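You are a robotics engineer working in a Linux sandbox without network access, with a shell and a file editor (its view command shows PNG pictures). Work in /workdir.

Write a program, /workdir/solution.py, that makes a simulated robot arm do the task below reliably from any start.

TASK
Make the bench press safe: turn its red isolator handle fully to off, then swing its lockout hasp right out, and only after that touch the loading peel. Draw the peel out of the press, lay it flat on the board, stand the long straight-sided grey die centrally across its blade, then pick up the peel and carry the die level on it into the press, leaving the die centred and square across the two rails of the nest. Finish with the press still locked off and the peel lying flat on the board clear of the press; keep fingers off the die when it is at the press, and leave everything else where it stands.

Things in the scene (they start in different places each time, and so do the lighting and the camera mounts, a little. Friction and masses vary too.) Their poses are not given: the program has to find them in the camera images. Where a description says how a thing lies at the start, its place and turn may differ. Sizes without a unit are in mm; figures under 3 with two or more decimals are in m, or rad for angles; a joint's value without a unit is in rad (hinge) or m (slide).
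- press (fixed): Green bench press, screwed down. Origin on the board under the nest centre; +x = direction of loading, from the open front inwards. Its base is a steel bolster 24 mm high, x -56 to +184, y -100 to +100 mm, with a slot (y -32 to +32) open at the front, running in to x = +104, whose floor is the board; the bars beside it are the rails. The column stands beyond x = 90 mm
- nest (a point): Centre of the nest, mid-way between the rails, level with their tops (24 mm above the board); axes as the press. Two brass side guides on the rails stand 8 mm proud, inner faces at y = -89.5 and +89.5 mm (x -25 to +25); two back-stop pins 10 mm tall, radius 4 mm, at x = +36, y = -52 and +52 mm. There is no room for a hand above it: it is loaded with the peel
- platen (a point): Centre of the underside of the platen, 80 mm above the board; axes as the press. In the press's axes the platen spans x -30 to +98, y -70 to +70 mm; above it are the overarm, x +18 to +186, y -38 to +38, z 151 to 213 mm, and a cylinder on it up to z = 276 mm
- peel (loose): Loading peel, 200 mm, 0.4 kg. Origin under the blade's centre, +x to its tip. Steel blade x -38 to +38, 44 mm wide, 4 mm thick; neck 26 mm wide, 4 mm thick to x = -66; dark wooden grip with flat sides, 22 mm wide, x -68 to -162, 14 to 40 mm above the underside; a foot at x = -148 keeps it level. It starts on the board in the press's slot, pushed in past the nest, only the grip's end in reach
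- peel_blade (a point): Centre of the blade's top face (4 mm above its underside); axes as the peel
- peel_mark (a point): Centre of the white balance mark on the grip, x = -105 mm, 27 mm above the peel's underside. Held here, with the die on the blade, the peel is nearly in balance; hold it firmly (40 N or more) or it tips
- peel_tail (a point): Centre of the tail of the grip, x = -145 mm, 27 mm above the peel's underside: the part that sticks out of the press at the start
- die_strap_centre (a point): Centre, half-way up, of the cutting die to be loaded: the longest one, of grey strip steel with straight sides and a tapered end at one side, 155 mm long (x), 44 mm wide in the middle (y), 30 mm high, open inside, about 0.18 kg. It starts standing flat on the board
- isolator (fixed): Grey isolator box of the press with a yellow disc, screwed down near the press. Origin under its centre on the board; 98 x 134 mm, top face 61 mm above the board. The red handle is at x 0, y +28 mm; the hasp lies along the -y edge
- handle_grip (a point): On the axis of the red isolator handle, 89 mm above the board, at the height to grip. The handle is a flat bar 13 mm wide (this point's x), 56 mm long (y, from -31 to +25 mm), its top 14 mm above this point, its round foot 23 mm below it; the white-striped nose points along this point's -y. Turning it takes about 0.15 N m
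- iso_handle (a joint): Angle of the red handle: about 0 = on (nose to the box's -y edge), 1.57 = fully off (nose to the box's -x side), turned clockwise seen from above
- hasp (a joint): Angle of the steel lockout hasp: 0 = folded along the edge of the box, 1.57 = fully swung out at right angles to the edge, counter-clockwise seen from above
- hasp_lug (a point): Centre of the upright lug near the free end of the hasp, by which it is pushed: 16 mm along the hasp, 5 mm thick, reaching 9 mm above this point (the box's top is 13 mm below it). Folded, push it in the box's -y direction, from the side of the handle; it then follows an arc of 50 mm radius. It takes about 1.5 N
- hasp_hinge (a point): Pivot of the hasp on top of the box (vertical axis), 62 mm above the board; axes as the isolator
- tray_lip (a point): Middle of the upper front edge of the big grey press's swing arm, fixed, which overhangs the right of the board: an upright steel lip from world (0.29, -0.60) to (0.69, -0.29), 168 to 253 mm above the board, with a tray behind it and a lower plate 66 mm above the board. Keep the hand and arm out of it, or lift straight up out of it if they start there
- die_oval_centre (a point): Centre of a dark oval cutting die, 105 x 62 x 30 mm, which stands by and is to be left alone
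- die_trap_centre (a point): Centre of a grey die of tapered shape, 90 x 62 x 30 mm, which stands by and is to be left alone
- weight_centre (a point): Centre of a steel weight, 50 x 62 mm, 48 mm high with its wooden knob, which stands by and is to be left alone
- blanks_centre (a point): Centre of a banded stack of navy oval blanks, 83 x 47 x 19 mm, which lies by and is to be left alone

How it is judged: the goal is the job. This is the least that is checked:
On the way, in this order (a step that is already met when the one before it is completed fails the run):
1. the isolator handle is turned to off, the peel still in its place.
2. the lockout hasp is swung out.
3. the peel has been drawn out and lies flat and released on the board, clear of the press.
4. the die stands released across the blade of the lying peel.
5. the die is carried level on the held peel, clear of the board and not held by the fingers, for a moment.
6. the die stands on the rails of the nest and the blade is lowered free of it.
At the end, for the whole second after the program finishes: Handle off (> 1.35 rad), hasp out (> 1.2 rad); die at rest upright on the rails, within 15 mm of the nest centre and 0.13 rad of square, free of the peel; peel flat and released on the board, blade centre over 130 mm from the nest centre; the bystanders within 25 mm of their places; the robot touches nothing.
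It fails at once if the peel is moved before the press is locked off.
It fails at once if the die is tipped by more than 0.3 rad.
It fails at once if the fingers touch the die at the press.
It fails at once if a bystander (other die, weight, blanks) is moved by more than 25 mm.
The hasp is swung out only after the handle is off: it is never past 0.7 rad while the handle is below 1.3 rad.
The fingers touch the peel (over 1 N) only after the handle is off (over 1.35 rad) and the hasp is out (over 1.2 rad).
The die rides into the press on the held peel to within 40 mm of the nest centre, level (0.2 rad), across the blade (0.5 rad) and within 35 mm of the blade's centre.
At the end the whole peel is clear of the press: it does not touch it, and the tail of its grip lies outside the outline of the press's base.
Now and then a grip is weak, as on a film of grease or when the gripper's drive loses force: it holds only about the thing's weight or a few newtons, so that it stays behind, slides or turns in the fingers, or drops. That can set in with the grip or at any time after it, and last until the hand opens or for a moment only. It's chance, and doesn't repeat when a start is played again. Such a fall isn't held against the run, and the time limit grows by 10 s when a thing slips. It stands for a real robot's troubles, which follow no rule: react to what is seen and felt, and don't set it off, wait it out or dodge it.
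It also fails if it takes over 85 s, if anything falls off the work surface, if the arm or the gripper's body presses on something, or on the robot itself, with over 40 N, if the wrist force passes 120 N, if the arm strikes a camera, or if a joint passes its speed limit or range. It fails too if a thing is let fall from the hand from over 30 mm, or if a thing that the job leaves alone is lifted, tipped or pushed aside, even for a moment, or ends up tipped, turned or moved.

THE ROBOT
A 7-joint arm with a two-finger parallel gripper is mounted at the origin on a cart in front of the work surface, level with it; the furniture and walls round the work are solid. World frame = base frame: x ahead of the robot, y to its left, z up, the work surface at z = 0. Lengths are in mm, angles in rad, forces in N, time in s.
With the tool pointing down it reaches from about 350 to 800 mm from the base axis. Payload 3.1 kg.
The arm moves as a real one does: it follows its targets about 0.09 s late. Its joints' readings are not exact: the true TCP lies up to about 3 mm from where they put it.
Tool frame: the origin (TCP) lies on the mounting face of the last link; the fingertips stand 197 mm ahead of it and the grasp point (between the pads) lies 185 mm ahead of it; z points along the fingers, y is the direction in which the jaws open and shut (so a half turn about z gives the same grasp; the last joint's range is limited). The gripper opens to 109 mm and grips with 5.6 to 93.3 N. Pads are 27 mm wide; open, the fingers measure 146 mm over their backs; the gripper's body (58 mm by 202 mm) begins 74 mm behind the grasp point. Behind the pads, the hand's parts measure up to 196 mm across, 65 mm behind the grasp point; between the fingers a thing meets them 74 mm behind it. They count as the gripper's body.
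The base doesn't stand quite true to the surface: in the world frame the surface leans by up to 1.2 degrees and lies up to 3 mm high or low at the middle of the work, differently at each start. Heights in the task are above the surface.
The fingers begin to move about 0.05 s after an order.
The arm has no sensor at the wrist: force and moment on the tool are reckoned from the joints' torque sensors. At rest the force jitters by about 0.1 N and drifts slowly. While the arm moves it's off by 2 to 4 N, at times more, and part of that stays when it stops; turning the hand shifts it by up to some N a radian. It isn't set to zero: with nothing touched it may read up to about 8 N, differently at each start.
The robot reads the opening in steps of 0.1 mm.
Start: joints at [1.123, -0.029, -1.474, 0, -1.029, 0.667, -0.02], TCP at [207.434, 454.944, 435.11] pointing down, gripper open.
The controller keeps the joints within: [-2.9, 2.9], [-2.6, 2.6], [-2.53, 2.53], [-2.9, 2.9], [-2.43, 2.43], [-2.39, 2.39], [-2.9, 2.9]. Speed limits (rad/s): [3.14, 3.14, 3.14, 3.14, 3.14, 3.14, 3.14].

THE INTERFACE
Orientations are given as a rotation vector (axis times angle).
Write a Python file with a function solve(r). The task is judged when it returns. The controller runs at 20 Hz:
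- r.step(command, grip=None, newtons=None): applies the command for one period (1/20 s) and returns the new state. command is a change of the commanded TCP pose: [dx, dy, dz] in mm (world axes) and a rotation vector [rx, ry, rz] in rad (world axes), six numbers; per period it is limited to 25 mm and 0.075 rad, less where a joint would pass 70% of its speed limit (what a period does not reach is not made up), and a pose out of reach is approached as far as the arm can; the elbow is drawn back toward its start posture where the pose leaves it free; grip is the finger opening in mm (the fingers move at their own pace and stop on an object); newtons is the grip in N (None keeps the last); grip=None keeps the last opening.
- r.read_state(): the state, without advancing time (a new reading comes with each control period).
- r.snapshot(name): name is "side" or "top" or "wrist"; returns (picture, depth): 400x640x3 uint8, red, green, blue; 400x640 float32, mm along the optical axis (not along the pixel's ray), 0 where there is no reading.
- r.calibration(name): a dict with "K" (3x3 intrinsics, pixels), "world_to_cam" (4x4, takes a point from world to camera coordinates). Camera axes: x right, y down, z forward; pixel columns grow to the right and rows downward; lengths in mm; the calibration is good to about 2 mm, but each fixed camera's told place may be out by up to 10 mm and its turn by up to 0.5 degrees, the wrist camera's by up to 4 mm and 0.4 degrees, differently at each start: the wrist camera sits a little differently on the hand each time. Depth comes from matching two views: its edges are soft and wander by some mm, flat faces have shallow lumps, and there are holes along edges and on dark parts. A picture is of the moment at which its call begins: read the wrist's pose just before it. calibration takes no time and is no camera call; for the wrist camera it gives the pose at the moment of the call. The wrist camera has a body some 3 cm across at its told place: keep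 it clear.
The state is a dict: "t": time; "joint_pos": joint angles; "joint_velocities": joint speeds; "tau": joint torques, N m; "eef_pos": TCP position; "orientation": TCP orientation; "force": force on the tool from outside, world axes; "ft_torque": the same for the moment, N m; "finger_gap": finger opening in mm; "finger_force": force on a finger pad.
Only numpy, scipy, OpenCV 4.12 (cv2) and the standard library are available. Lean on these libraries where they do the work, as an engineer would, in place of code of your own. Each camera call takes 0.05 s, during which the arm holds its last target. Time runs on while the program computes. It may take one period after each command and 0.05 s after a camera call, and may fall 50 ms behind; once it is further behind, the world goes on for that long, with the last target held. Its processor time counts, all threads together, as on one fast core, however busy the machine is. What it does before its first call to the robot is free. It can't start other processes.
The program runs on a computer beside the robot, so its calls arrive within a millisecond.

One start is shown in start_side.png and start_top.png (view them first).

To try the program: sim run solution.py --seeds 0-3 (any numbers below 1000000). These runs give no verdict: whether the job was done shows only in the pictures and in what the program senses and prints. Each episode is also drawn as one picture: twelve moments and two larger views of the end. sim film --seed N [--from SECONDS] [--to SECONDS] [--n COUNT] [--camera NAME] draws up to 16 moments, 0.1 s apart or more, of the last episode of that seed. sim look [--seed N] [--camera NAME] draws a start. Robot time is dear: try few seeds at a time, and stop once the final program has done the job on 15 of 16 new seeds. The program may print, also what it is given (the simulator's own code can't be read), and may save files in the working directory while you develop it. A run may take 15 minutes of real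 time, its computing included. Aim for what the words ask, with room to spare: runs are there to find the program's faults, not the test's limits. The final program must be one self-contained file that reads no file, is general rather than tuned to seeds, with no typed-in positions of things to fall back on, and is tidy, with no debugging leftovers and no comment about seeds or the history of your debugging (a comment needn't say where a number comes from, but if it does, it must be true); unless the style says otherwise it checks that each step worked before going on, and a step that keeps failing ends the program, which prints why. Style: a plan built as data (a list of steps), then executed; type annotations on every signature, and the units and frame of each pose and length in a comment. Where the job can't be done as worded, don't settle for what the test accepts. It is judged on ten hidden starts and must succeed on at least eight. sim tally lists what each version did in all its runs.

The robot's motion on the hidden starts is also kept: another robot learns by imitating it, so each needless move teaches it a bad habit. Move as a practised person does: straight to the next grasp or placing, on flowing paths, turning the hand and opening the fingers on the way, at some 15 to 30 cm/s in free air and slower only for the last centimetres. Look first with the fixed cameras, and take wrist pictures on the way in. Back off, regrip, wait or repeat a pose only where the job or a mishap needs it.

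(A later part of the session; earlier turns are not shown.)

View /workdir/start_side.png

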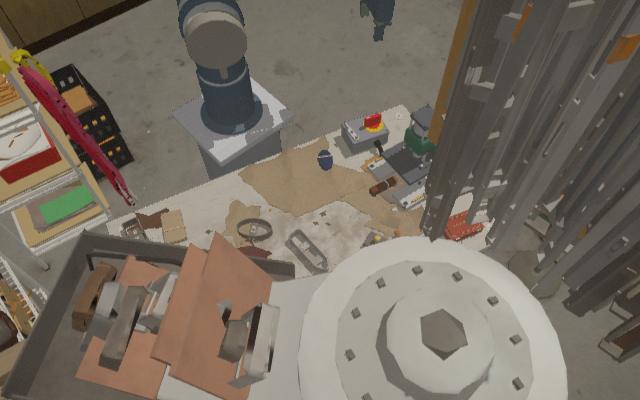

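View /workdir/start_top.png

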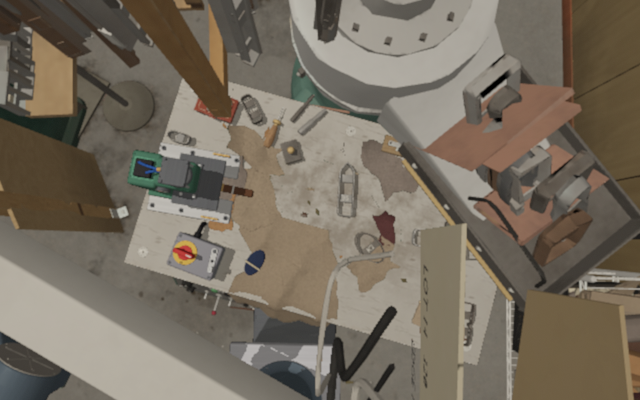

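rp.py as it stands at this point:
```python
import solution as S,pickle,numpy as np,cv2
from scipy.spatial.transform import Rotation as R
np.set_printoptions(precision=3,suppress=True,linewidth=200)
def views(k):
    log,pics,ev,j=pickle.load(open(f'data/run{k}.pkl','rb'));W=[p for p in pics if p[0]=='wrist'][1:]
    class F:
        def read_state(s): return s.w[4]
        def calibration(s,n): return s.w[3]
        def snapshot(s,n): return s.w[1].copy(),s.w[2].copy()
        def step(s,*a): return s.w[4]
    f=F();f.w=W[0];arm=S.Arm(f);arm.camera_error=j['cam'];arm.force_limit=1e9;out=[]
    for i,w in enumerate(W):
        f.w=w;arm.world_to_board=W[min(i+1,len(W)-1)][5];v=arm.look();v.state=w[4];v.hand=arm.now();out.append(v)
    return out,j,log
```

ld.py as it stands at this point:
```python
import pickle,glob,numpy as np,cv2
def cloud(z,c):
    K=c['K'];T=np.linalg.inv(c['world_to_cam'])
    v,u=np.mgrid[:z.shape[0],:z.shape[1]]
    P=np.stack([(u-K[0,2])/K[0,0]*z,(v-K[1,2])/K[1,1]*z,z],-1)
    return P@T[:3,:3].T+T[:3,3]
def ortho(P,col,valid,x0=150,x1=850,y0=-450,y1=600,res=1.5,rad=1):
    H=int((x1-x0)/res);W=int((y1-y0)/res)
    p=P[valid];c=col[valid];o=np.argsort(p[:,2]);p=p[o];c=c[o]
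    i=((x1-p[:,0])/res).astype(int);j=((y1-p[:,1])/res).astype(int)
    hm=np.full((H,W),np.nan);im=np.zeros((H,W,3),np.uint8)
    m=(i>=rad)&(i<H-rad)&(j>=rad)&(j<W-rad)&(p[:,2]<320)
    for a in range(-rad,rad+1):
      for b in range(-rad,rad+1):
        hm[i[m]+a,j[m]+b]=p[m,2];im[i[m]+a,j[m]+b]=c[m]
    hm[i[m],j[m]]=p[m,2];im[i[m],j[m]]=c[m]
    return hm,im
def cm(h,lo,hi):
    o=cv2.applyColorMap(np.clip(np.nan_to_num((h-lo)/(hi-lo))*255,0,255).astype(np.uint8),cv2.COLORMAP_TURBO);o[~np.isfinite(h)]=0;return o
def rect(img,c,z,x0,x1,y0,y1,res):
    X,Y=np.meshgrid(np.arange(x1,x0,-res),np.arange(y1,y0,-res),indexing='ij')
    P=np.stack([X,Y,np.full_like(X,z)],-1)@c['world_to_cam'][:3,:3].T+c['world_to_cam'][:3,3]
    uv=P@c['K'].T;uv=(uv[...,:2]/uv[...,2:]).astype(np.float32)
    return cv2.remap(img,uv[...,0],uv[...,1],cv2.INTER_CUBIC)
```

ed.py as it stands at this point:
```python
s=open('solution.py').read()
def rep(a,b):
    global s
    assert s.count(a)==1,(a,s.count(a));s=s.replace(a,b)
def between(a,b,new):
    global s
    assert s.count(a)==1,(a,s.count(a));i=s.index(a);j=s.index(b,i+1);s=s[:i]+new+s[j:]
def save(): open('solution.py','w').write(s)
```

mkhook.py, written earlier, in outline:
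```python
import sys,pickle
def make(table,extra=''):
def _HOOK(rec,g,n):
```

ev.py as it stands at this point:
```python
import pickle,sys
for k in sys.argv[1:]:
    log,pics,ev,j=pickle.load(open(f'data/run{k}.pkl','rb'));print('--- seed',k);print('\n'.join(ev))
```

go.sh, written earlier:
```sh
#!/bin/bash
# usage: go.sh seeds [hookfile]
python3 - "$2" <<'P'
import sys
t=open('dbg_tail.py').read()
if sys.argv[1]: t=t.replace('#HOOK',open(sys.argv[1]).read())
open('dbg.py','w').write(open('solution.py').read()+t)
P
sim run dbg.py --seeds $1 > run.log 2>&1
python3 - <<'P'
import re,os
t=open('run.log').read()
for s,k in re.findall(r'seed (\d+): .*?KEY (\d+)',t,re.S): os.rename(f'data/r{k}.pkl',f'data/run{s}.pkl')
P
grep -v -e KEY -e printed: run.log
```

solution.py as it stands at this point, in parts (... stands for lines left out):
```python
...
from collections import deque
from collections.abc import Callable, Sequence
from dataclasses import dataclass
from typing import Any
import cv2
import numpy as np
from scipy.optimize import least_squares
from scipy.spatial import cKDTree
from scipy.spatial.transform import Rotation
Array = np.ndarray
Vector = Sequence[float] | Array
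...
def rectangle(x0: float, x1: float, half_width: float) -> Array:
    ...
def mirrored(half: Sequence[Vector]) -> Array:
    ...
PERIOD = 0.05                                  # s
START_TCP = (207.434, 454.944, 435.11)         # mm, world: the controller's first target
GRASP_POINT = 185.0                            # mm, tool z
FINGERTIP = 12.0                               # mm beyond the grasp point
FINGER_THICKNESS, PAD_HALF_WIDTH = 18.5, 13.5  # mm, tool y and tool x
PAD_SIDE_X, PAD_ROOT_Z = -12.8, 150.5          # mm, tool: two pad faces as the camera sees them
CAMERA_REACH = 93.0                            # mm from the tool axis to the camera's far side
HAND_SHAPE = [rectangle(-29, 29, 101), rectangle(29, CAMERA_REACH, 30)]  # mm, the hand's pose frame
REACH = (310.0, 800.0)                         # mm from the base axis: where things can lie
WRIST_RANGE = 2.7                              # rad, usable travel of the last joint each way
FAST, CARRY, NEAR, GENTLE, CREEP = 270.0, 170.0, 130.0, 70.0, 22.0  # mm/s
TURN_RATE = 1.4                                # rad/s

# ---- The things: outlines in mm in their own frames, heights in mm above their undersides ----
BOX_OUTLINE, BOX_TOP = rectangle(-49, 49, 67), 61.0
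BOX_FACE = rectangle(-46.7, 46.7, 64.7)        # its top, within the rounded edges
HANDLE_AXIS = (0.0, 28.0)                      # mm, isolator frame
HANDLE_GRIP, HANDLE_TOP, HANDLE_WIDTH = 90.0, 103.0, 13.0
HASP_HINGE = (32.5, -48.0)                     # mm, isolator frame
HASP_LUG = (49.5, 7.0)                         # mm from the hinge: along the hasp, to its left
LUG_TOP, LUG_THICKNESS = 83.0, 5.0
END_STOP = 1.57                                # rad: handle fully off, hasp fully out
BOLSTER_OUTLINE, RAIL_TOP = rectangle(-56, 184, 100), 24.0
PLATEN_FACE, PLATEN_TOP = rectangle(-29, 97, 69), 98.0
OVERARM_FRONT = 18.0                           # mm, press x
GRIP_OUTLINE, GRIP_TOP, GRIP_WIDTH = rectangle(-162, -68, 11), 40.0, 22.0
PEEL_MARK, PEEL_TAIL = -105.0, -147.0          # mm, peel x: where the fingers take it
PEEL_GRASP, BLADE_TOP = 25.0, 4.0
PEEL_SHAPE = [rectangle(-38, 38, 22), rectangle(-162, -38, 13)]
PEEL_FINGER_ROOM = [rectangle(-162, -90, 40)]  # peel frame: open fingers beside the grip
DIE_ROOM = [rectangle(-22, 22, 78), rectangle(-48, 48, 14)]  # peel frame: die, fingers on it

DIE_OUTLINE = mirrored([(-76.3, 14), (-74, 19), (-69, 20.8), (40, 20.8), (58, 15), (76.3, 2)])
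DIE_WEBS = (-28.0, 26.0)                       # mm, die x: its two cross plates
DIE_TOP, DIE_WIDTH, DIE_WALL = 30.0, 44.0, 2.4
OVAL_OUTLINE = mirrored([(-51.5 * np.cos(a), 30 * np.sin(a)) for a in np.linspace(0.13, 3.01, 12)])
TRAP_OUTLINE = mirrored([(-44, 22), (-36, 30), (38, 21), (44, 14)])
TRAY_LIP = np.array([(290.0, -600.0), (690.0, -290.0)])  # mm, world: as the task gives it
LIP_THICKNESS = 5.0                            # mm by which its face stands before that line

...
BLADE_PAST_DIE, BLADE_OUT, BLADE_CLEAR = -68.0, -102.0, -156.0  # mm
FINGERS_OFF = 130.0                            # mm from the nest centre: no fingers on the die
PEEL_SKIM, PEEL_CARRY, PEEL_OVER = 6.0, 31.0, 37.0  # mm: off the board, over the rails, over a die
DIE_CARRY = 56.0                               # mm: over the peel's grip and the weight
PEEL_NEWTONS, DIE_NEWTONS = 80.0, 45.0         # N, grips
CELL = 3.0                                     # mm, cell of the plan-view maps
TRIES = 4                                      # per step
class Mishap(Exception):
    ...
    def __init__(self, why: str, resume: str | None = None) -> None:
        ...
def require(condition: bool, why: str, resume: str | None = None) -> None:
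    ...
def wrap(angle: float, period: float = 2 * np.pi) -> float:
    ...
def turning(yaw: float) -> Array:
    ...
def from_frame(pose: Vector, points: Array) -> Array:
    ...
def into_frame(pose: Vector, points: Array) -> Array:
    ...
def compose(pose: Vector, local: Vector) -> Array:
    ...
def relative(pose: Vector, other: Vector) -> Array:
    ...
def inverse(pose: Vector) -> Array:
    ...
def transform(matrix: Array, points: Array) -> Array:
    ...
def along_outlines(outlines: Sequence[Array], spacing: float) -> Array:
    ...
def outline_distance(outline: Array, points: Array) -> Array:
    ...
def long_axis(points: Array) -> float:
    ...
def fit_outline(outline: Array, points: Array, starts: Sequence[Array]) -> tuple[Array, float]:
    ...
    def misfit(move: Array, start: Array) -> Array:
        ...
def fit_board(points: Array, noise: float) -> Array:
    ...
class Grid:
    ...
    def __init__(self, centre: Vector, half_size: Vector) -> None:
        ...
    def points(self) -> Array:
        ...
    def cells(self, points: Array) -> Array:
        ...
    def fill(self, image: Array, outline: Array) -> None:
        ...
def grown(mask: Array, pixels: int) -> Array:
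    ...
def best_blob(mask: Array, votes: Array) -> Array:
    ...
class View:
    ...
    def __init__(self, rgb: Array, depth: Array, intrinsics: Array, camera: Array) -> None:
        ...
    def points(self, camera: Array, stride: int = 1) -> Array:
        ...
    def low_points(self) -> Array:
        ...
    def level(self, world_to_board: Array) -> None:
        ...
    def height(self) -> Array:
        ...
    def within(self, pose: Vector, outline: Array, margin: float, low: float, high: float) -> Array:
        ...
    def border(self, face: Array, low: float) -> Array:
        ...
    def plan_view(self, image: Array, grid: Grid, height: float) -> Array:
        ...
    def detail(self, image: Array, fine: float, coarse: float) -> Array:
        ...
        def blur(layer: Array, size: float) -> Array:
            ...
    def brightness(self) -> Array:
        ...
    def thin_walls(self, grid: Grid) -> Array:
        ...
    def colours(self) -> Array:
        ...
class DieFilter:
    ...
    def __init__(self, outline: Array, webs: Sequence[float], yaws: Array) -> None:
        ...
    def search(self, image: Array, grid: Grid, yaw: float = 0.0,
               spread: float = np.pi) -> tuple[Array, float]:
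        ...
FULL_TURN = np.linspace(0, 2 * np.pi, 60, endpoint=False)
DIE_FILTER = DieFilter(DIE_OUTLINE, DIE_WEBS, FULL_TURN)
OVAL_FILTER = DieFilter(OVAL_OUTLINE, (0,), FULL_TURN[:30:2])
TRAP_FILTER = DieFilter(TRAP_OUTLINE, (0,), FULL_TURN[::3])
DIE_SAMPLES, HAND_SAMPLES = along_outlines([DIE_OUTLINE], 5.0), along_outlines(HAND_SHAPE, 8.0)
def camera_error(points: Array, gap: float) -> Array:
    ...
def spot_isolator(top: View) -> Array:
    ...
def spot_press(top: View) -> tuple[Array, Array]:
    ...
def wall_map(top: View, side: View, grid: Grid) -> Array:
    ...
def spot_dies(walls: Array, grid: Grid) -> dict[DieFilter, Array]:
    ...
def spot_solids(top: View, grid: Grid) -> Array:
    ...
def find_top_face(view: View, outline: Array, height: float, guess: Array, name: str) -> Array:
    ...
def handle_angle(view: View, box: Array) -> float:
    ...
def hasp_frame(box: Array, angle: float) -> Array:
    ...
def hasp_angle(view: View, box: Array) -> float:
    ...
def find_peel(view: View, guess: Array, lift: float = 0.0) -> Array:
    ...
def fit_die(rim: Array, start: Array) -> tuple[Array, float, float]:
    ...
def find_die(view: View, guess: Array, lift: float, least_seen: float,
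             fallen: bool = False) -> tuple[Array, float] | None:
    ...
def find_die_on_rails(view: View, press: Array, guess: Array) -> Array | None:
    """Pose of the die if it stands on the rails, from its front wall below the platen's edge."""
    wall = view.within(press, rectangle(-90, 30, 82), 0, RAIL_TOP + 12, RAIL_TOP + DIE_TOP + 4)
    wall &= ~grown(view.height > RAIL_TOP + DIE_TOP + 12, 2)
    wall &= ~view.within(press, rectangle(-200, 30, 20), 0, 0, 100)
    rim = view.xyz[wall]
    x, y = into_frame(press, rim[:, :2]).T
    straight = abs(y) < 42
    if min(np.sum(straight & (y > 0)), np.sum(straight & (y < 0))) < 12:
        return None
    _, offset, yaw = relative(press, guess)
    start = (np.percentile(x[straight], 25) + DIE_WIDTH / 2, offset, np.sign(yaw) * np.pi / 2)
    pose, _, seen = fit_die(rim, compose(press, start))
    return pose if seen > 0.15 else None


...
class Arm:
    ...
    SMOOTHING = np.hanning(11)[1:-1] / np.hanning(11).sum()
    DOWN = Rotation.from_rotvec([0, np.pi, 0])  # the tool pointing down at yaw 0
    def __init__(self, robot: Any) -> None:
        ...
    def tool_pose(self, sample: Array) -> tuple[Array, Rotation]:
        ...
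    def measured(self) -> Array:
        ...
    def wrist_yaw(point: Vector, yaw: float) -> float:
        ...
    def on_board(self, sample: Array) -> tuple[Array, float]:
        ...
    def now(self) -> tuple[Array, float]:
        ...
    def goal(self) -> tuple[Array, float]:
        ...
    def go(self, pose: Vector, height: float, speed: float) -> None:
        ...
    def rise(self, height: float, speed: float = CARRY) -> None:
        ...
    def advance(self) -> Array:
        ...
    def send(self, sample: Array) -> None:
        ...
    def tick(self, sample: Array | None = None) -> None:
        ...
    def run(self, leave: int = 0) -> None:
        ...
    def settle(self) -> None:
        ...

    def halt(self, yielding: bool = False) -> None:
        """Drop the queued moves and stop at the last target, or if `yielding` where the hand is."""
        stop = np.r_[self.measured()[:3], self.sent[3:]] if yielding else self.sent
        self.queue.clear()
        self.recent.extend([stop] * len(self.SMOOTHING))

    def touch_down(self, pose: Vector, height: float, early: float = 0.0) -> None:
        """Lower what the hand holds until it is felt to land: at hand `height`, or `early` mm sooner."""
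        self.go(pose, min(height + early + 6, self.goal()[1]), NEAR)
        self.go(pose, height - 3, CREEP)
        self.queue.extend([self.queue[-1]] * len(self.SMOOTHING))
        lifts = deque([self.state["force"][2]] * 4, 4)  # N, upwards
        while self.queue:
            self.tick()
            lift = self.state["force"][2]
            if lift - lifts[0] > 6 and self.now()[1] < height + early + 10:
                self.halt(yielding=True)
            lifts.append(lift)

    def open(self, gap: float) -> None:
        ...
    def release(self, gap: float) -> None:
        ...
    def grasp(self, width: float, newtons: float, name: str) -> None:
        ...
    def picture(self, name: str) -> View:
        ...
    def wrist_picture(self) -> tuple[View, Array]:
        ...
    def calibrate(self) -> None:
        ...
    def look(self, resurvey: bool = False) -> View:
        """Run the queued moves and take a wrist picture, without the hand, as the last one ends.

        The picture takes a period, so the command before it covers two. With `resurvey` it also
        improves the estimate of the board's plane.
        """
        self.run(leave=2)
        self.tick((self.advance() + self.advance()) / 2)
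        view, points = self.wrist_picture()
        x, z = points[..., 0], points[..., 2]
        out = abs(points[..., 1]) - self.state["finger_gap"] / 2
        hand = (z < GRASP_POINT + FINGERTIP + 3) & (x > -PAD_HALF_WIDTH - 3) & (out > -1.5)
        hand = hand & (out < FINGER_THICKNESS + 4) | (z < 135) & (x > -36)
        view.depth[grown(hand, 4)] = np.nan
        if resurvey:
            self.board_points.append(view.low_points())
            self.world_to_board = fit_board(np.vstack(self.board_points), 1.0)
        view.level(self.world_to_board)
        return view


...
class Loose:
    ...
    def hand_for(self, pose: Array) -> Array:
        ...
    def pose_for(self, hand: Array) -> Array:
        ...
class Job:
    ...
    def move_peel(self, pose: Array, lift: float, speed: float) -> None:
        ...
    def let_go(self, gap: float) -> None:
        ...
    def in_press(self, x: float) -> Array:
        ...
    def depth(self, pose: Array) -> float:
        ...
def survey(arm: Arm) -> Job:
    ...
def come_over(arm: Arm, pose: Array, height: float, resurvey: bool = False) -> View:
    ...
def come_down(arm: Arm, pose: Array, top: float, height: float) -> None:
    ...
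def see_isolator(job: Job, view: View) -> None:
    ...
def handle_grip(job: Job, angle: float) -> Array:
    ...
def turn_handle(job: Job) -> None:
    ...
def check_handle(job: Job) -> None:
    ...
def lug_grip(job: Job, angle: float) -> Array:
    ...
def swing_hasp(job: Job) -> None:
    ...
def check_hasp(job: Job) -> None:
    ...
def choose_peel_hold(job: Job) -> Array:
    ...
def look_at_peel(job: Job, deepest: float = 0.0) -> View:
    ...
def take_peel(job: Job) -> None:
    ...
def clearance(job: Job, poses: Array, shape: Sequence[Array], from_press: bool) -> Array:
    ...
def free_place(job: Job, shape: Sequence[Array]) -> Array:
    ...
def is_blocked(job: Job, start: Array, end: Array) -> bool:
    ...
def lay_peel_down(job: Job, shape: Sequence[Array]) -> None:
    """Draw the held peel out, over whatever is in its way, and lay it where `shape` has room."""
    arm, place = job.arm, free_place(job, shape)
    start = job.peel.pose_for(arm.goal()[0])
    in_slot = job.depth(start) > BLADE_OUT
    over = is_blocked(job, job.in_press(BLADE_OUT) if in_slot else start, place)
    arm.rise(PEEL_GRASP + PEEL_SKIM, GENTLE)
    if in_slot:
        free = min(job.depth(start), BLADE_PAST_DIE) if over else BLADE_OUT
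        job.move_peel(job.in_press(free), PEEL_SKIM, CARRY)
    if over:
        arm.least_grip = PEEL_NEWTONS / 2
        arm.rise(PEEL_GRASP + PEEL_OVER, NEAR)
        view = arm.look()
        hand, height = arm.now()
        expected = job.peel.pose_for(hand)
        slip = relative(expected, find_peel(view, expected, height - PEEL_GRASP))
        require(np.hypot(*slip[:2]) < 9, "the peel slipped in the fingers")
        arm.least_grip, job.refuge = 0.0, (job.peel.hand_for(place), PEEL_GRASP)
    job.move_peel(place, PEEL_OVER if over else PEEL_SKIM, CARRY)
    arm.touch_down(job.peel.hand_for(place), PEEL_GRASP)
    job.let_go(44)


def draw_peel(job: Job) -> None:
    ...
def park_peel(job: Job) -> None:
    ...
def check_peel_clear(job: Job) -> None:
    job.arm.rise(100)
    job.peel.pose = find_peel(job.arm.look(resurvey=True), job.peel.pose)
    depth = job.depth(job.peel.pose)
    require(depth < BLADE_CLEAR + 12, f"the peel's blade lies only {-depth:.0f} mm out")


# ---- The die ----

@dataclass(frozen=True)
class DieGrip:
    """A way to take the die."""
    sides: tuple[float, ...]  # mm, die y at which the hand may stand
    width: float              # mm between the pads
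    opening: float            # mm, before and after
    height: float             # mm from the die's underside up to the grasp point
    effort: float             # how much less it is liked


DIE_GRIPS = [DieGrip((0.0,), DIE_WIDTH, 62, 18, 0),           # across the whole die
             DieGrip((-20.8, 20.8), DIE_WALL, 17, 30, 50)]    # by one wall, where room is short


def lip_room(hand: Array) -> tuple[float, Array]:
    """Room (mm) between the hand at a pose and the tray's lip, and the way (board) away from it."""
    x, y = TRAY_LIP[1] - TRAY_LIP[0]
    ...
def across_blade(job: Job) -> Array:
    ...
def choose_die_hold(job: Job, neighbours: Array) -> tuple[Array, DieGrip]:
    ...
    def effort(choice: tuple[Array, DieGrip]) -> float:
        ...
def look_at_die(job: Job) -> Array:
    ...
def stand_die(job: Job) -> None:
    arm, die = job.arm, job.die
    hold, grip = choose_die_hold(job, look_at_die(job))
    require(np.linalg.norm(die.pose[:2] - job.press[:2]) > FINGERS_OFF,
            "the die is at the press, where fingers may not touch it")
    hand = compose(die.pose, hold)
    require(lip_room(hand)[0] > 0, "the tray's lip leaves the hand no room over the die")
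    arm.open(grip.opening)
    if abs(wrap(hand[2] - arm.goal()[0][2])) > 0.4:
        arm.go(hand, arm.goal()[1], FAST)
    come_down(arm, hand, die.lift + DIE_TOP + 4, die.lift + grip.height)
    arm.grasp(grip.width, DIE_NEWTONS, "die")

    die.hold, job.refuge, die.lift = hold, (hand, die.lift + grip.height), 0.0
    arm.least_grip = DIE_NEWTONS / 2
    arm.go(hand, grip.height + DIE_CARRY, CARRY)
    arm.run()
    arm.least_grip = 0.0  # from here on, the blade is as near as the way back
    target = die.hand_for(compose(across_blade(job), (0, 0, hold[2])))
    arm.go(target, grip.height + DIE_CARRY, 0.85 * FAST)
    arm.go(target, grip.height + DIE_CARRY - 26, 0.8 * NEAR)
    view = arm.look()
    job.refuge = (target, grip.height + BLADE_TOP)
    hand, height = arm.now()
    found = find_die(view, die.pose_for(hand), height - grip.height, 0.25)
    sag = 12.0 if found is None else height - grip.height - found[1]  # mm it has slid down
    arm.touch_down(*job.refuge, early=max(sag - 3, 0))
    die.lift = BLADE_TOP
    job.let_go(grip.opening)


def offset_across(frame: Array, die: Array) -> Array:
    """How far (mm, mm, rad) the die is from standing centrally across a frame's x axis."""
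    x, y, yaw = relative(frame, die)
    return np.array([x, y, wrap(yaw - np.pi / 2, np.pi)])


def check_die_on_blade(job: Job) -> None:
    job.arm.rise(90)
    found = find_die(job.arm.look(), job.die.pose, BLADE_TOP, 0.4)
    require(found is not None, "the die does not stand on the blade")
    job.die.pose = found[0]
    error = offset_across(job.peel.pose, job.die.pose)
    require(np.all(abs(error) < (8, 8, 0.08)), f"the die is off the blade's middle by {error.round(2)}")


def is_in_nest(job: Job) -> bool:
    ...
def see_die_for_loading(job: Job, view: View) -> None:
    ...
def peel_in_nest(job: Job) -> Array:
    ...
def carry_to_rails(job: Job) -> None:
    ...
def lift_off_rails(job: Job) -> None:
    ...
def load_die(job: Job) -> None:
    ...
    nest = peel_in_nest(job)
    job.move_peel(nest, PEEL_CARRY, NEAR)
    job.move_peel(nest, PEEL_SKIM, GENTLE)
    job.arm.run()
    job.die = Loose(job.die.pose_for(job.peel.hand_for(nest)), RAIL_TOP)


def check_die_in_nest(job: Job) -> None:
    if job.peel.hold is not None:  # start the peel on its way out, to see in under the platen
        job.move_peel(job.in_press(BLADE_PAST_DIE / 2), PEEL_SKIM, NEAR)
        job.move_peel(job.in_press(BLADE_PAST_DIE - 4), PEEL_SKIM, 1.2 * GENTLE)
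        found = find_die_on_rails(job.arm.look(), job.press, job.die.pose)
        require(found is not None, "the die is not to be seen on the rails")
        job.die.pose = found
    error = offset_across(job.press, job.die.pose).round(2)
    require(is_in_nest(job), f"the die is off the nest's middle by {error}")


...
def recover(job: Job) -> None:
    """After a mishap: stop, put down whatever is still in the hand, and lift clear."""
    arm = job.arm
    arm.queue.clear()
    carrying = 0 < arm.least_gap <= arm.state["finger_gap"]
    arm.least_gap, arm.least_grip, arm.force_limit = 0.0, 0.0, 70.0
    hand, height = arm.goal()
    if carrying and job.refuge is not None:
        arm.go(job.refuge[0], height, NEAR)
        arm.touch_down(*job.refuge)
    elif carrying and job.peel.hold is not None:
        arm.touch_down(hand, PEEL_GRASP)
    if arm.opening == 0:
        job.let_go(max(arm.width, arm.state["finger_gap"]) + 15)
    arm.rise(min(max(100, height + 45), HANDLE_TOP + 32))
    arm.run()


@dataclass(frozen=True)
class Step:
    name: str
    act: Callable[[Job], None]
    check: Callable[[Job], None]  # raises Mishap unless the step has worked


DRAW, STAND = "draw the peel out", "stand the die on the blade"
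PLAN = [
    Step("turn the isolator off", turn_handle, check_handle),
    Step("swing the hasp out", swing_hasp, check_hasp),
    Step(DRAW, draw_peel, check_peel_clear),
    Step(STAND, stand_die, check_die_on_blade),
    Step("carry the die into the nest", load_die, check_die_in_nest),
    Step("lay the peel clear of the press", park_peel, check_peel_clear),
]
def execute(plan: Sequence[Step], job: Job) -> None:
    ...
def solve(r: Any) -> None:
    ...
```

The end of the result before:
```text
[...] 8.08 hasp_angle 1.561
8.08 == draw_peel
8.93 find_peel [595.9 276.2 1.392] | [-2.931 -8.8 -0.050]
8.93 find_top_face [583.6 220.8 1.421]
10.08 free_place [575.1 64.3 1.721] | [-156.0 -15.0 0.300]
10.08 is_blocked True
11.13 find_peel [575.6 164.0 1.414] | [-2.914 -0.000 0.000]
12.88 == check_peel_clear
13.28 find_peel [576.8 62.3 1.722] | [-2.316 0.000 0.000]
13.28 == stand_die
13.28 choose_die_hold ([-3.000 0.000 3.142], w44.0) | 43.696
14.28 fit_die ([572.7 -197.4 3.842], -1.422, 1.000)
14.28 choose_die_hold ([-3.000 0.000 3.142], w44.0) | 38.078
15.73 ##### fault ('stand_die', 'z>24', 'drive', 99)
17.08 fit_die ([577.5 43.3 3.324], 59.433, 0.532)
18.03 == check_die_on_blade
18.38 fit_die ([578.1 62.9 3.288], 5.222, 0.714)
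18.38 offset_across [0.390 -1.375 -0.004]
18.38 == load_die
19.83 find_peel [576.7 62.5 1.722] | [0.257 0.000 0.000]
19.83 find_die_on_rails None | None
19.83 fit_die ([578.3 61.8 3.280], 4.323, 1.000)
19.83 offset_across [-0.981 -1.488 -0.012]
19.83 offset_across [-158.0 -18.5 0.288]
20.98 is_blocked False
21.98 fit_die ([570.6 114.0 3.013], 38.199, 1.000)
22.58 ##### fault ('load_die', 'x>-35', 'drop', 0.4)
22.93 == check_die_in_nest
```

```bash
cd /workdir; python3 - <<'E'
from rp import *
from ld import cm
l=[]
for k,ts in((6,(32.29,33.84,37.34)),(22,(37.61,))):
    V,j,log=views(k)
    for t in ts:
        v=min(V,key=lambda v:abs(v.state['t']-t));press=j['press']
        wall=v.within(press,S.rectangle(-90,30,82),0,30,58)&~S.grown(v.height>66,2)
        P=v.xyz[wall];q=S.into_frame(press,P[:,:2]);im=np.zeros((300,640,3),np.uint8)
        col=cm(P[:,2][None],28,58)[0]
        for a,c in zip(q,col): cv2.circle(im,(int(320-a[1]*3),int(60-a[0]*3)),1,c.tolist(),-1)
        l.append(np.hstack([v.rgb[:300,:,::-1],im]))
cv2.imwrite('a.png',np.vstack(l))
E
```

View /workdir/a.png

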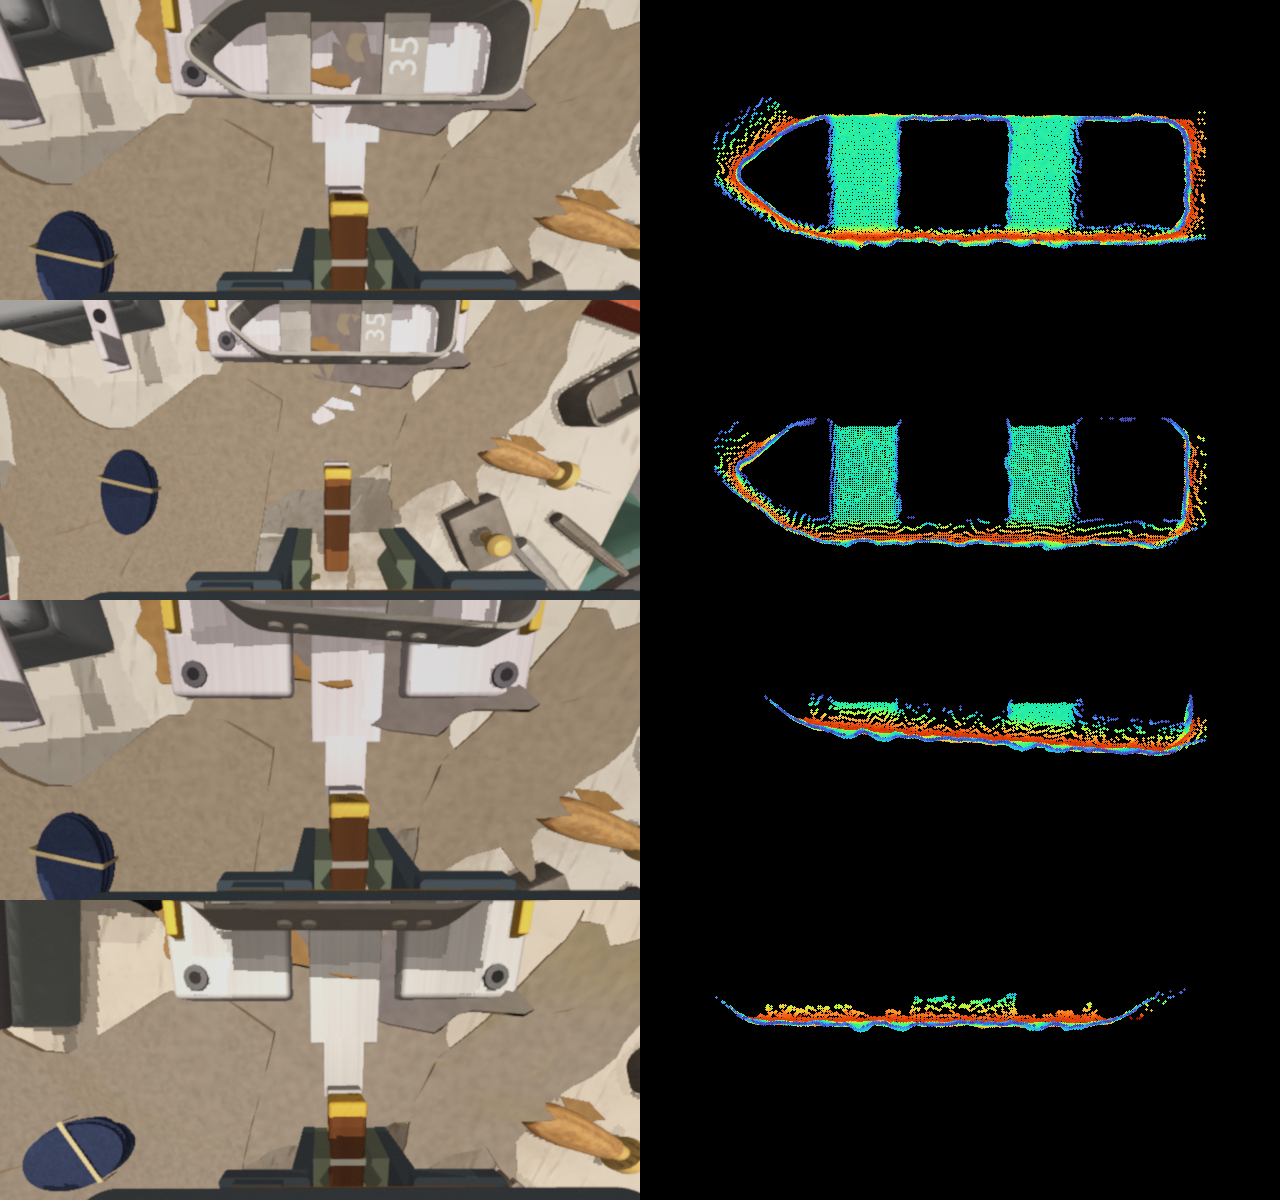

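```bash
cd /workdir; python3 - <<'E'
from ed import *
rep('''DIE_WEBS = (-28.0, 26.0)                       # mm, die x: its two cross plates''','''DIE_WEBS, WEB_TOP = (-26.5, 32.5), 15.5        # mm, die x and height of its two cross plates''')
rep('''RAIL_TOP + 12, RAIL_TOP + DIE_TOP + 4)
    wall &= ~grown(view.height > RAIL_TOP + DIE_TOP + 12, 2)
    wall &= ~view.within(press, rectangle(-200, 30, 20), 0, 0, 100)
    rim = view.xyz[wall]
''','''RAIL_TOP + 6, RAIL_TOP + DIE_TOP + 4)
    wall &= (abs(view.height - RAIL_TOP - WEB_TOP) > 3.5) & ~grown(view.height > RAIL_TOP + DIE_TOP + 12, 2)
    rim = view.xyz[wall]
    rim = rim[abs(into_frame(press, rim[:, :2])[:, 1]) > 20]  # leave out the peel's grip
    require_top = rim[:, 2] > RAIL_TOP + WEB_TOP
''')
rep('''    require_top = rim[:, 2] > RAIL_TOP + WEB_TOP
    x, y = into_frame(press, rim[:, :2]).T
    straight = abs(y) < 42
''','''    x, y = into_frame(press, rim[:, :2]).T
    straight = (abs(y) < 42) & ((rim[:, 2] > RAIL_TOP + WEB_TOP) | (x > -35))  # not a die on the blade
''')
rep('DIE_WALL, 17, 30, 50)','DIE_WALL, 17, 31, 50)')
between('    def touch_down(','    def open(','''    def touch_down(self, pose: Vector, height: float, speed: float, early: float = 0.0) -> None:
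        """Lower the load until it is felt to land: at hand `height`, or sooner if it has slid down.

        `early` is how much sooner (mm) that is expected.
        """
        self.run()
        self.go(pose, min(height + early + 6, self.goal()[1]), speed)
        self.go(pose, height - 3, CREEP)
        self.queue.extend([self.queue[-1]] * len(self.SMOOTHING))
        limit, self.force_limit = self.force_limit, np.inf
        lifts = deque([self.state["force"][2]] * 4, 4)  # N, upwards
        while self.queue:
            self.send(self.advance())
            lift, near = self.state["force"][2], self.now()[1] < height + early + 3.5
            if lift - self.rest_force[2] > 12 or near and lift - lifts[0] > 6:
                self.halt(yielding=True)
            else:
                self.watch()
            lifts.append(lift)

''')
rep('''        limit, self.force_limit = self.force_limit, np.inf
''','')
between('    def tick(','        push = ','''    def tick(self) -> None:
        self.send(self.advance())
        self.watch()

    def watch(self) -> None:
        """Raise Mishap on a knock, a lost load or a weakened grip."""
''')
rep('''        self.tick((self.advance() + self.advance()) / 2)
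''','''        self.send((self.advance() + self.advance()) / 2)
        self.watch()
''')
rep('arm.touch_down(job.peel.hand_for(place), PEEL_GRASP)','arm.touch_down(job.peel.hand_for(place), PEEL_GRASP, GENTLE)')
rep('arm.touch_down(*job.refuge, early=max(sag - 3, 0))','arm.touch_down(*job.refuge, 0.8 * NEAR, early=max(sag - 3, 0))')
rep('arm.touch_down(*job.refuge)','arm.touch_down(*job.refuge, GENTLE)')
rep('arm.touch_down(hand, PEEL_GRASP)','arm.touch_down(hand, PEEL_GRASP, GENTLE)')
rep('''f"the die is off the blade's middle by {error.round(2)}")''','''f"the die is off the blade's middle by {in_words(error)}")''')
rep('''    error = offset_across(job.press, job.die.pose).round(2)
    require(is_in_nest(job), f"the die is off the nest's middle by {error}")''','''    error = offset_across(job.press, job.die.pose)
    require(is_in_nest(job), f"the die is off the nest's middle by {in_words(error)}")''')
rep('''def check_die_on_blade(''','''def in_words(offset: Array) -> str:
    return f"({offset[0]:.0f}, {offset[1]:.0f}) mm and {offset[2]:.2f} rad"


def check_die_on_blade(''')
rep('FAST, CARRY, NEAR, GENTLE, CREEP = 270.0, 170.0, 130.0, 70.0, 22.0','FAST, CARRY, NEAR, GENTLE, CREEP = 270.0, 170.0, 130.0, 65.0, 20.0')
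save()
E
python3 - <<'E'
from rp import *
for k,ts in((6,(28.59,32.29,33.84,37.34)),(22,(24.06,37.61)),(0,(24.88,)),(16,(25.63,))):
    V,j,log=views(k)
    for t in ts:
        v=min(V,key=lambda v:abs(v.state['t']-t));p=S.find_die_on_rails(v,j['press'],j['die']);print(k,t,p if p is None else S.offset_across(j['press'],p))
E
python3 - <<'E'
from mkhook import make
make({2:[('draw_peel','x<-110','drop',.4),('stand_die','held>.95','drop',.4),('load_die','held>0','grease',99),('park_peel','x<-80','drop',.6)],
18:[('stand_die','held>.05','drive',99),('stand_die','held>1.15','drop',.4),('load_die','x>-35','drop',.4)],
0:[('load_die','x>-66','grease',99),('park_peel','z>50','grease',99)],
21:[('load_die','x>-135','drop',.3),('check_die_in_nest','x<-10','drop',.8)]})
E
./go.sh 2,18,0,21 hook.py; python3 ev.py 2 18 0 21 | grep -v -e handle -e hasp -e top_face -e survey
```

```text
6 28.59 None
6 32.29 [-39.599   0.583  -0.01 ]
6 33.84 [-39.839   0.764  -0.005]
6 37.34 [-5.676 -0.093 -0.066]
22 24.06 None
22 37.61 [-0.486 -2.821 -0.008]
0 24.88 [-0.716 -2.841 -0.01 ]
16 25.63 [-0.838  2.638  0.007]
seed 2: ran (39.95 s, 0.5 s of it while the program computed)
  peaks (forces smoothed over 0.04 s; joint_speed as a share of its limit): {'wrist_N': 50.62, 'joint_speed': 0.5}
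    12.9 s, draw the peel out: the peel's blade lies only 134 mm out
    20.8 s, stand the die on the blade: the fingers lost what they held
    29.4 s, carry the die into the nest: the peel or the die slipped on the way in
    31.3 s, carry the die into the nest: the die has shifted on the blade
    36.3 s, stand the die on the blade: the die is at the press, where fingers may not touch it
    37.1 s, stand the die on the blade: the die is at the press, where fingers may not touch it
    37.8 s, stand the die on the blade: the die is at the press, where fingers may not touch it
    Stopped: could not stand the die on the blade: the die is at the press, where fingers may not touch it
seed 18: ran (29.85 s, 0.4 s of it while the program computed)
  peaks (forces smoothed over 0.04 s; joint_speed as a share of its limit): {'wrist_N': 25.43, 'joint_speed': 0.48}
    15.8 s, stand the die on the blade: the grip went weak
    20.3 s, stand the die on the blade: the fingers lost what they held
    23.4 s, stand the die on the blade: the fingers closed to 0.5 mm on the die
    27.3 s, stand the die on the blade: the fingers closed to 0.5 mm on the die
    Stopped: could not stand the die on the blade: the fingers closed to 0.5 mm on the die
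seed 0: ran (33.29 s, 0.54 s of it while the program computed)
  peaks (forces smoothed over 0.04 s; joint_speed as a share of its limit): {'wrist_N': 12.69, 'joint_speed': 0.5}
    24.3 s, carry the die into the nest: the die is off the nest's middle by (-45, 0) mm and -0.02 rad
    Done after 31.4 s.
seed 21: ran (48.16 s, 0.56 s of it while the program computed)
  peaks (forces smoothed over 0.04 s; joint_speed as a share of its limit): {'wrist_N': 31.71, 'joint_speed': 0.5}
    22.8 s, carry the die into the nest: the peel or the die slipped on the way in
    24.1 s, carry the die into the nest: the die has shifted on the blade
    30.2 s, stand the die on the blade: the grip went weak
    41.4 s, lay the peel clear of the press: the fingers lost what they held
    Done after 46.3 s.
seed 0 drawn, picture: /workdir/pics/film_41_0.png
seed 2 drawn, picture: /workdir/pics/film_41_2.png
seed 18 drawn, picture: /workdir/pics/film_41_18.png
seed 21 drawn, picture: /workdir/pics/film_41_21.png
4 run
--- seed 2
8.20 == draw_peel
9.15 find_peel [578.4 253.4 1.427] | [-4.251 -2.147 0.017]
10.30 free_place [510.3 54.0 1.325] | [-156.0 45.0 -0.100]
10.30 is_blocked True
11.30 find_peel [568.4 146.6 1.423] | [-2.107 0.000 0.000]
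11.95 ##### fault ('draw_peel', 'x<-110', 'drop', 0.4)
12.65 == check_peel_clear
12.90 find_peel [533.7 73.3 1.251] | [24.4 -17.2 -0.074]
13.15 == draw_peel
13.65 find_peel [533.5 72.9 1.251] | [-0.447 0.000 0.000]
14.80 free_place [510.3 54.0 1.325] | [-156.0 45.0 -0.100]
14.80 is_blocked False
15.90 == check_peel_clear
16.30 find_peel [511.2 54.4 1.325] | [0.455 0.000 0.000]
16.30 == stand_die
16.30 choose_die_hold ([-3.000 0.000 0.000], w44.0) | 99.532
18.10 fit_die ([620.1 -103.2 5.600], -1.682, 1.000)
18.10 choose_die_hold ([-3.000 0.000 0.000], w44.0) | 99.175
20.20 ##### fault ('stand_die', 'held>.95', 'drop', 0.4)
20.60 fit_die ([405.4 -82.0 2.723], 0.000, 0.000)
21.40 == stand_die
21.40 choose_die_hold ([-3.000 0.000 0.000], w44.0) | 291.783
21.70 fit_die ([557.4 -7.6 5.900], 2.433, 0.922)
21.70 choose_die_hold ([-3.000 0.000 0.000], w44.0) | 220.357
24.10 fit_die ([525.0 39.3 5.989], 58.363, 0.468)
25.40 == check_die_on_blade
25.80 fit_die ([511.9 54.1 6.045], 4.620, 0.649)
25.80 offset_across [-0.113 -0.716 0.007]
25.80 == load_die
27.25 find_peel [511.2 54.4 1.325] | [-0.020 0.000 0.000]
27.25 find_die_on_rails None | None
27.25 fit_die ([511.9 53.5 6.037], 4.050, 1.000)
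27.25 offset_across [-0.637 -0.848 -0.001]
27.25 offset_across [-156.2 43.4 -0.101]
28.40 is_blocked False
28.45 ##### fault ('load_die', 'held>0', 'grease', 99)
29.45 fit_die ([597.7 -2.219 2.855], 34.180, 0.130)
30.95 == load_die
31.30 find_peel [562.3 106.4 1.425] | [-1.789 -0.000 0.000]
31.30 find_die_on_rails None | None
31.30 fit_die ([565.4 125.0 6.139], 2.891, 1.000)
31.30 offset_across [18.8 -0.325 0.002]
31.65 == draw_peel
32.00 find_peel [562.2 105.5 1.425] | [-0.965 -0.000 0.000]
33.15 free_place [554.9 47.5 1.425] | [-156.0 -0.000 0.000]
33.15 is_blocked False
34.45 == check_peel_clear
34.85 find_peel [554.6 47.4 1.425] | [-0.092 -0.000 0.000]
34.85 == stand_die
34.85 choose_die_hold ([-3.000 0.000 0.000], w44.0) | 273.726
36.30 fit_die ([565.6 112.8 0.033], -1.010, 0.792)
36.30 choose_die_hold ([-3.000 0.000 0.000], w44.0) | 308.967
36.65 == stand_die
36.65 choose_die_hold ([-3.000 0.000 0.000], w44.0) | 308.967
37.10 fit_die ([564.9 112.9 0.029], -1.933, 1.000)
37.10 choose_die_hold ([-3.000 0.000 0.000], w44.0) | 309.286
37.45 == stand_die
37.45 choose_die_hold ([-3.000 0.000 0.000], w44.0) | 309.286
37.80 fit_die ([564.9 113.4 0.030], -1.624, 1.000)
37.80 choose_die_hold ([-3.000 0.000 0.000], w44.0) | 309.788
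--- seed 18
8.01 == draw_peel
8.86 find_peel [591.7 277.0 1.426] | [-2.774 -4.702 -0.015]
10.01 free_place [560.8 66.5 1.823] | [-156.0 0.000 0.400]
10.01 is_blocked True
11.06 find_peel [575.1 164.6 1.422] | [-3.394 0.000 0.000]
13.06 == check_peel_clear
13.46 find_peel [562.3 64.0 1.824] | [-2.815 -0.000 0.000]
13.46 == stand_die
13.46 choose_die_hold ([-3.000 0.000 3.142], w44.0) | 43.828
14.56 fit_die ([572.6 -197.7 3.841], -1.537, 1.000)
14.56 choose_die_hold ([-3.000 0.000 3.142], w44.0) | 37.901
15.76 ##### fault ('stand_die', 'held>.05', 'drive', 99)
17.06 == stand_die
17.06 choose_die_hold ([-3.000 0.000 3.142], w44.0) | 38.128
17.36 fit_die ([572.8 -197.3 3.840], -1.430, 0.974)
17.36 choose_die_hold ([-3.000 0.000 3.142], w44.0) | 38.141
19.66 ##### fault ('stand_die', 'held>1.15', 'drop', 0.4)
20.16 fit_die ([444.3 -76.1 0.105], 0.000, 0.000)
20.81 == stand_die
20.81 choose_die_hold ([-3.000 0.000 3.142], w44.0) | 261.448
21.11 fit_die ([643.0 154.0 3.296], -3.639, 0.351)
21.11 fit_die ([633.3 -46.3 3.392], -5.675, 0.558)
21.11 choose_die_hold ([-3.000 0.000 3.142], w44.0) | 140.141
24.02 == stand_die
24.02 choose_die_hold ([-3.000 0.000 3.142], w44.0) | 140.141
24.32 fit_die ([633.7 -43.6 3.348], -5.694, 0.506)
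24.32 fit_die ([634.0 -45.6 3.377], -5.767, 0.545)
25.18 fit_die ([632.9 -46.5 3.394], -5.701, 0.584)
25.18 choose_die_hold ([-3.000 0.000 3.142], w44.0) | 140.106
--- seed 0
8.29 == draw_peel
9.34 find_peel [602.2 255.0 1.404] | [-3.056 -2.701 0.004]
10.49 free_place [554.5 49.5 1.008] | [-156.0 15.0 -0.400]
10.49 is_blocked False
12.94 == check_peel_clear
13.34 find_peel [554.1 47.1 1.008] | [-2.349 -0.000 0.000]
13.34 == stand_die
13.34 choose_die_hold ([-3.000 0.000 0.000], w44.0) | 32.416
14.54 fit_die ([555.7 -240.6 6.086], -0.146, 1.000)
14.54 choose_die_hold ([9.0 0.000 0.000], w44.0) | 19.603
17.49 fit_die ([557.8 27.7 5.715], 59.518, 0.442)
18.54 == check_die_on_blade
18.89 fit_die ([557.6 46.4 5.710], 5.422, 0.597)
18.89 offset_across [1.200 -3.314 -0.010]
18.89 == load_die
20.34 find_peel [554.2 47.2 1.008] | [0.096 -0.000 0.000]
20.34 find_die_on_rails None | None
20.34 fit_die ([553.6 46.9 5.732], 4.395, 1.000)
20.34 offset_across [-0.608 0.320 0.011]
20.34 offset_across [-158.7 15.4 -0.389]
21.49 is_blocked False
22.54 fit_die ([577.5 94.7 6.089], 35.631, 1.000)
22.89 ##### fault ('load_die', 'x>-66', 'grease', 99)
23.54 == check_die_in_nest
24.29 fit_die ([587.1 156.9 -0.178], 26.156, 0.818)
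24.29 find_die_on_rails [587.1 156.9 -0.178] | [-44.8 0.235 -1.586]
24.29 offset_across [-44.8 0.235 -0.015]
24.29 offset_across [-44.8 0.235 -0.015]
25.54 == load_die
25.89 find_peel [583.4 129.4 1.408] | [-0.585 0.000 0.000]
25.89 fit_die ([586.3 156.5 -0.178], 24.924, 0.818)
25.89 find_die_on_rails [586.3 156.5 -0.178] | [-45.3 0.923 -1.586]
25.89 offset_across [-45.3 0.923 -0.015]
28.74 == check_die_in_nest
29.49 fit_die ([596.6 200.5 -0.170], 25.532, 0.338)
29.49 find_die_on_rails [596.6 200.5 -0.170] | [-0.140 -2.110 -1.578]
29.49 offset_across [-0.140 -2.110 -0.007]
29.49 offset_across [-0.140 -2.110 -0.007]
29.49 == park_peel
29.49 free_place [569.3 47.1 0.908] | [-156.0 0.000 -0.500]
29.49 is_blocked False
31.04 == check_peel_clear
31.44 find_peel [570.7 46.6 0.907] | [0.422 -0.000 0.000]
--- seed 21
8.31 == draw_peel
9.21 find_peel [608.0 267.6 1.388] | [-2.247 -7.7 -0.039]
10.36 free_place [566.3 63.4 0.830] | [-156.0 15.0 -0.600]
10.36 is_blocked True
11.36 find_peel [595.0 158.9 1.421] | [-4.066 0.000 0.000]
13.36 == check_peel_clear
13.76 find_peel [564.4 60.4 0.830] | [-4.032 0.000 0.000]
13.76 == stand_die
13.76 choose_die_hold ([-3.000 0.000 0.000], w44.0) | 87.996
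15.11 fit_die ([582.0 -144.4 5.677], -1.313, 1.000)
15.11 choose_die_hold ([-3.000 0.000 0.000], w44.0) | 81.353
17.66 fit_die ([568.4 39.9 5.544], 57.760, 0.494)
18.76 == check_die_on_blade
19.11 fit_die ([567.4 59.2 5.535], 4.849, 0.649)
19.11 offset_across [1.094 -3.109 -0.008]
19.11 == load_die
20.56 find_peel [565.3 61.5 0.830] | [1.394 0.000 0.000]
20.56 find_die_on_rails None | None
20.56 fit_die ([565.4 59.8 5.556], 3.833, 1.000)
20.56 offset_across [-1.195 -1.173 0.013]
20.56 offset_across [-159.7 15.4 -0.587]
21.71 is_blocked False
22.46 ##### fault ('load_die', 'x>-135', 'drop', 0.3)
22.81 fit_die ([468.5 -11.4 0.000], 0.000, 0.000)
23.71 == load_die
24.06 find_peel [567.0 93.8 1.213] | [-32.7 16.6 -0.202]
24.06 find_die_on_rails None | None
24.06 fit_die ([570.9 101.5 6.198], 3.893, 1.000)
24.06 offset_across [8.6 -0.877 0.273]
24.41 == draw_peel
24.86 find_peel [567.1 94.0 1.213] | [0.205 -0.000 0.000]
26.01 free_place [566.3 63.4 1.430] | [-156.0 15.0 0.000]
26.01 is_blocked False
27.26 == check_peel_clear
27.66 find_peel [566.9 62.9 1.431] | [0.223 0.000 0.000]
27.66 == stand_die
27.66 choose_die_hold ([-3.000 0.000 0.000], w44.0) | 268.255
28.91 fit_die ([569.4 70.5 0.131], 2.154, 1.000)
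28.91 choose_die_hold ([-3.000 0.000 0.000], w44.0) | 267.731
31.66 == stand_die
31.66 choose_die_hold ([-3.000 0.000 0.000], w44.0) | 267.807
31.96 fit_die ([569.8 70.7 0.130], 2.392, 0.844)
31.96 choose_die_hold ([-3.000 0.000 0.000], w44.0) | 267.809
33.81 fit_die ([571.1 68.8 6.241], 63.396, 0.481)
35.11 == check_die_on_blade
35.51 fit_die ([565.5 63.2 6.140], 4.802, 0.636)
35.51 offset_across [0.103 1.461 -0.003]
35.51 == load_die
36.96 find_peel [566.9 62.6 1.431] | [-0.261 0.000 0.000]
36.96 find_die_on_rails None | None
36.96 fit_die ([566.0 62.6 6.148], 4.190, 1.000)
36.96 offset_across [-0.142 0.903 0.005]
36.96 offset_across [-156.8 15.2 0.005]
38.11 is_blocked False
39.01 fit_die ([585.4 108.8 6.145], 34.812, 1.000)
40.01 == check_die_in_nest
40.41 ##### fault ('check_die_in_nest', 'x<-10', 'drop', 0.8)
40.76 fit_die ([604.6 214.9 -0.150], 19.115, 0.299)
40.76 find_die_on_rails [604.6 214.9 -0.150] | [-0.694 -1.747 -1.581]
40.76 offset_across [-0.694 -1.747 -0.010]
40.76 offset_across [-0.694 -1.747 -0.010]
40.76 == park_peel
40.76 free_place [581.2 61.3 1.430] | [-156.0 0.000 0.000]
40.76 is_blocked False
41.91 == park_peel
42.31 find_peel [599.9 193.3 1.430] | [90.0 -0.000 0.000]
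44.11 free_place [581.2 61.3 1.430] | [-156.0 0.000 0.000]
44.11 is_blocked False
45.91 == check_peel_clear
46.31 find_peel [581.3 58.9 1.431] | [-2.385 0.000 0.000]
```

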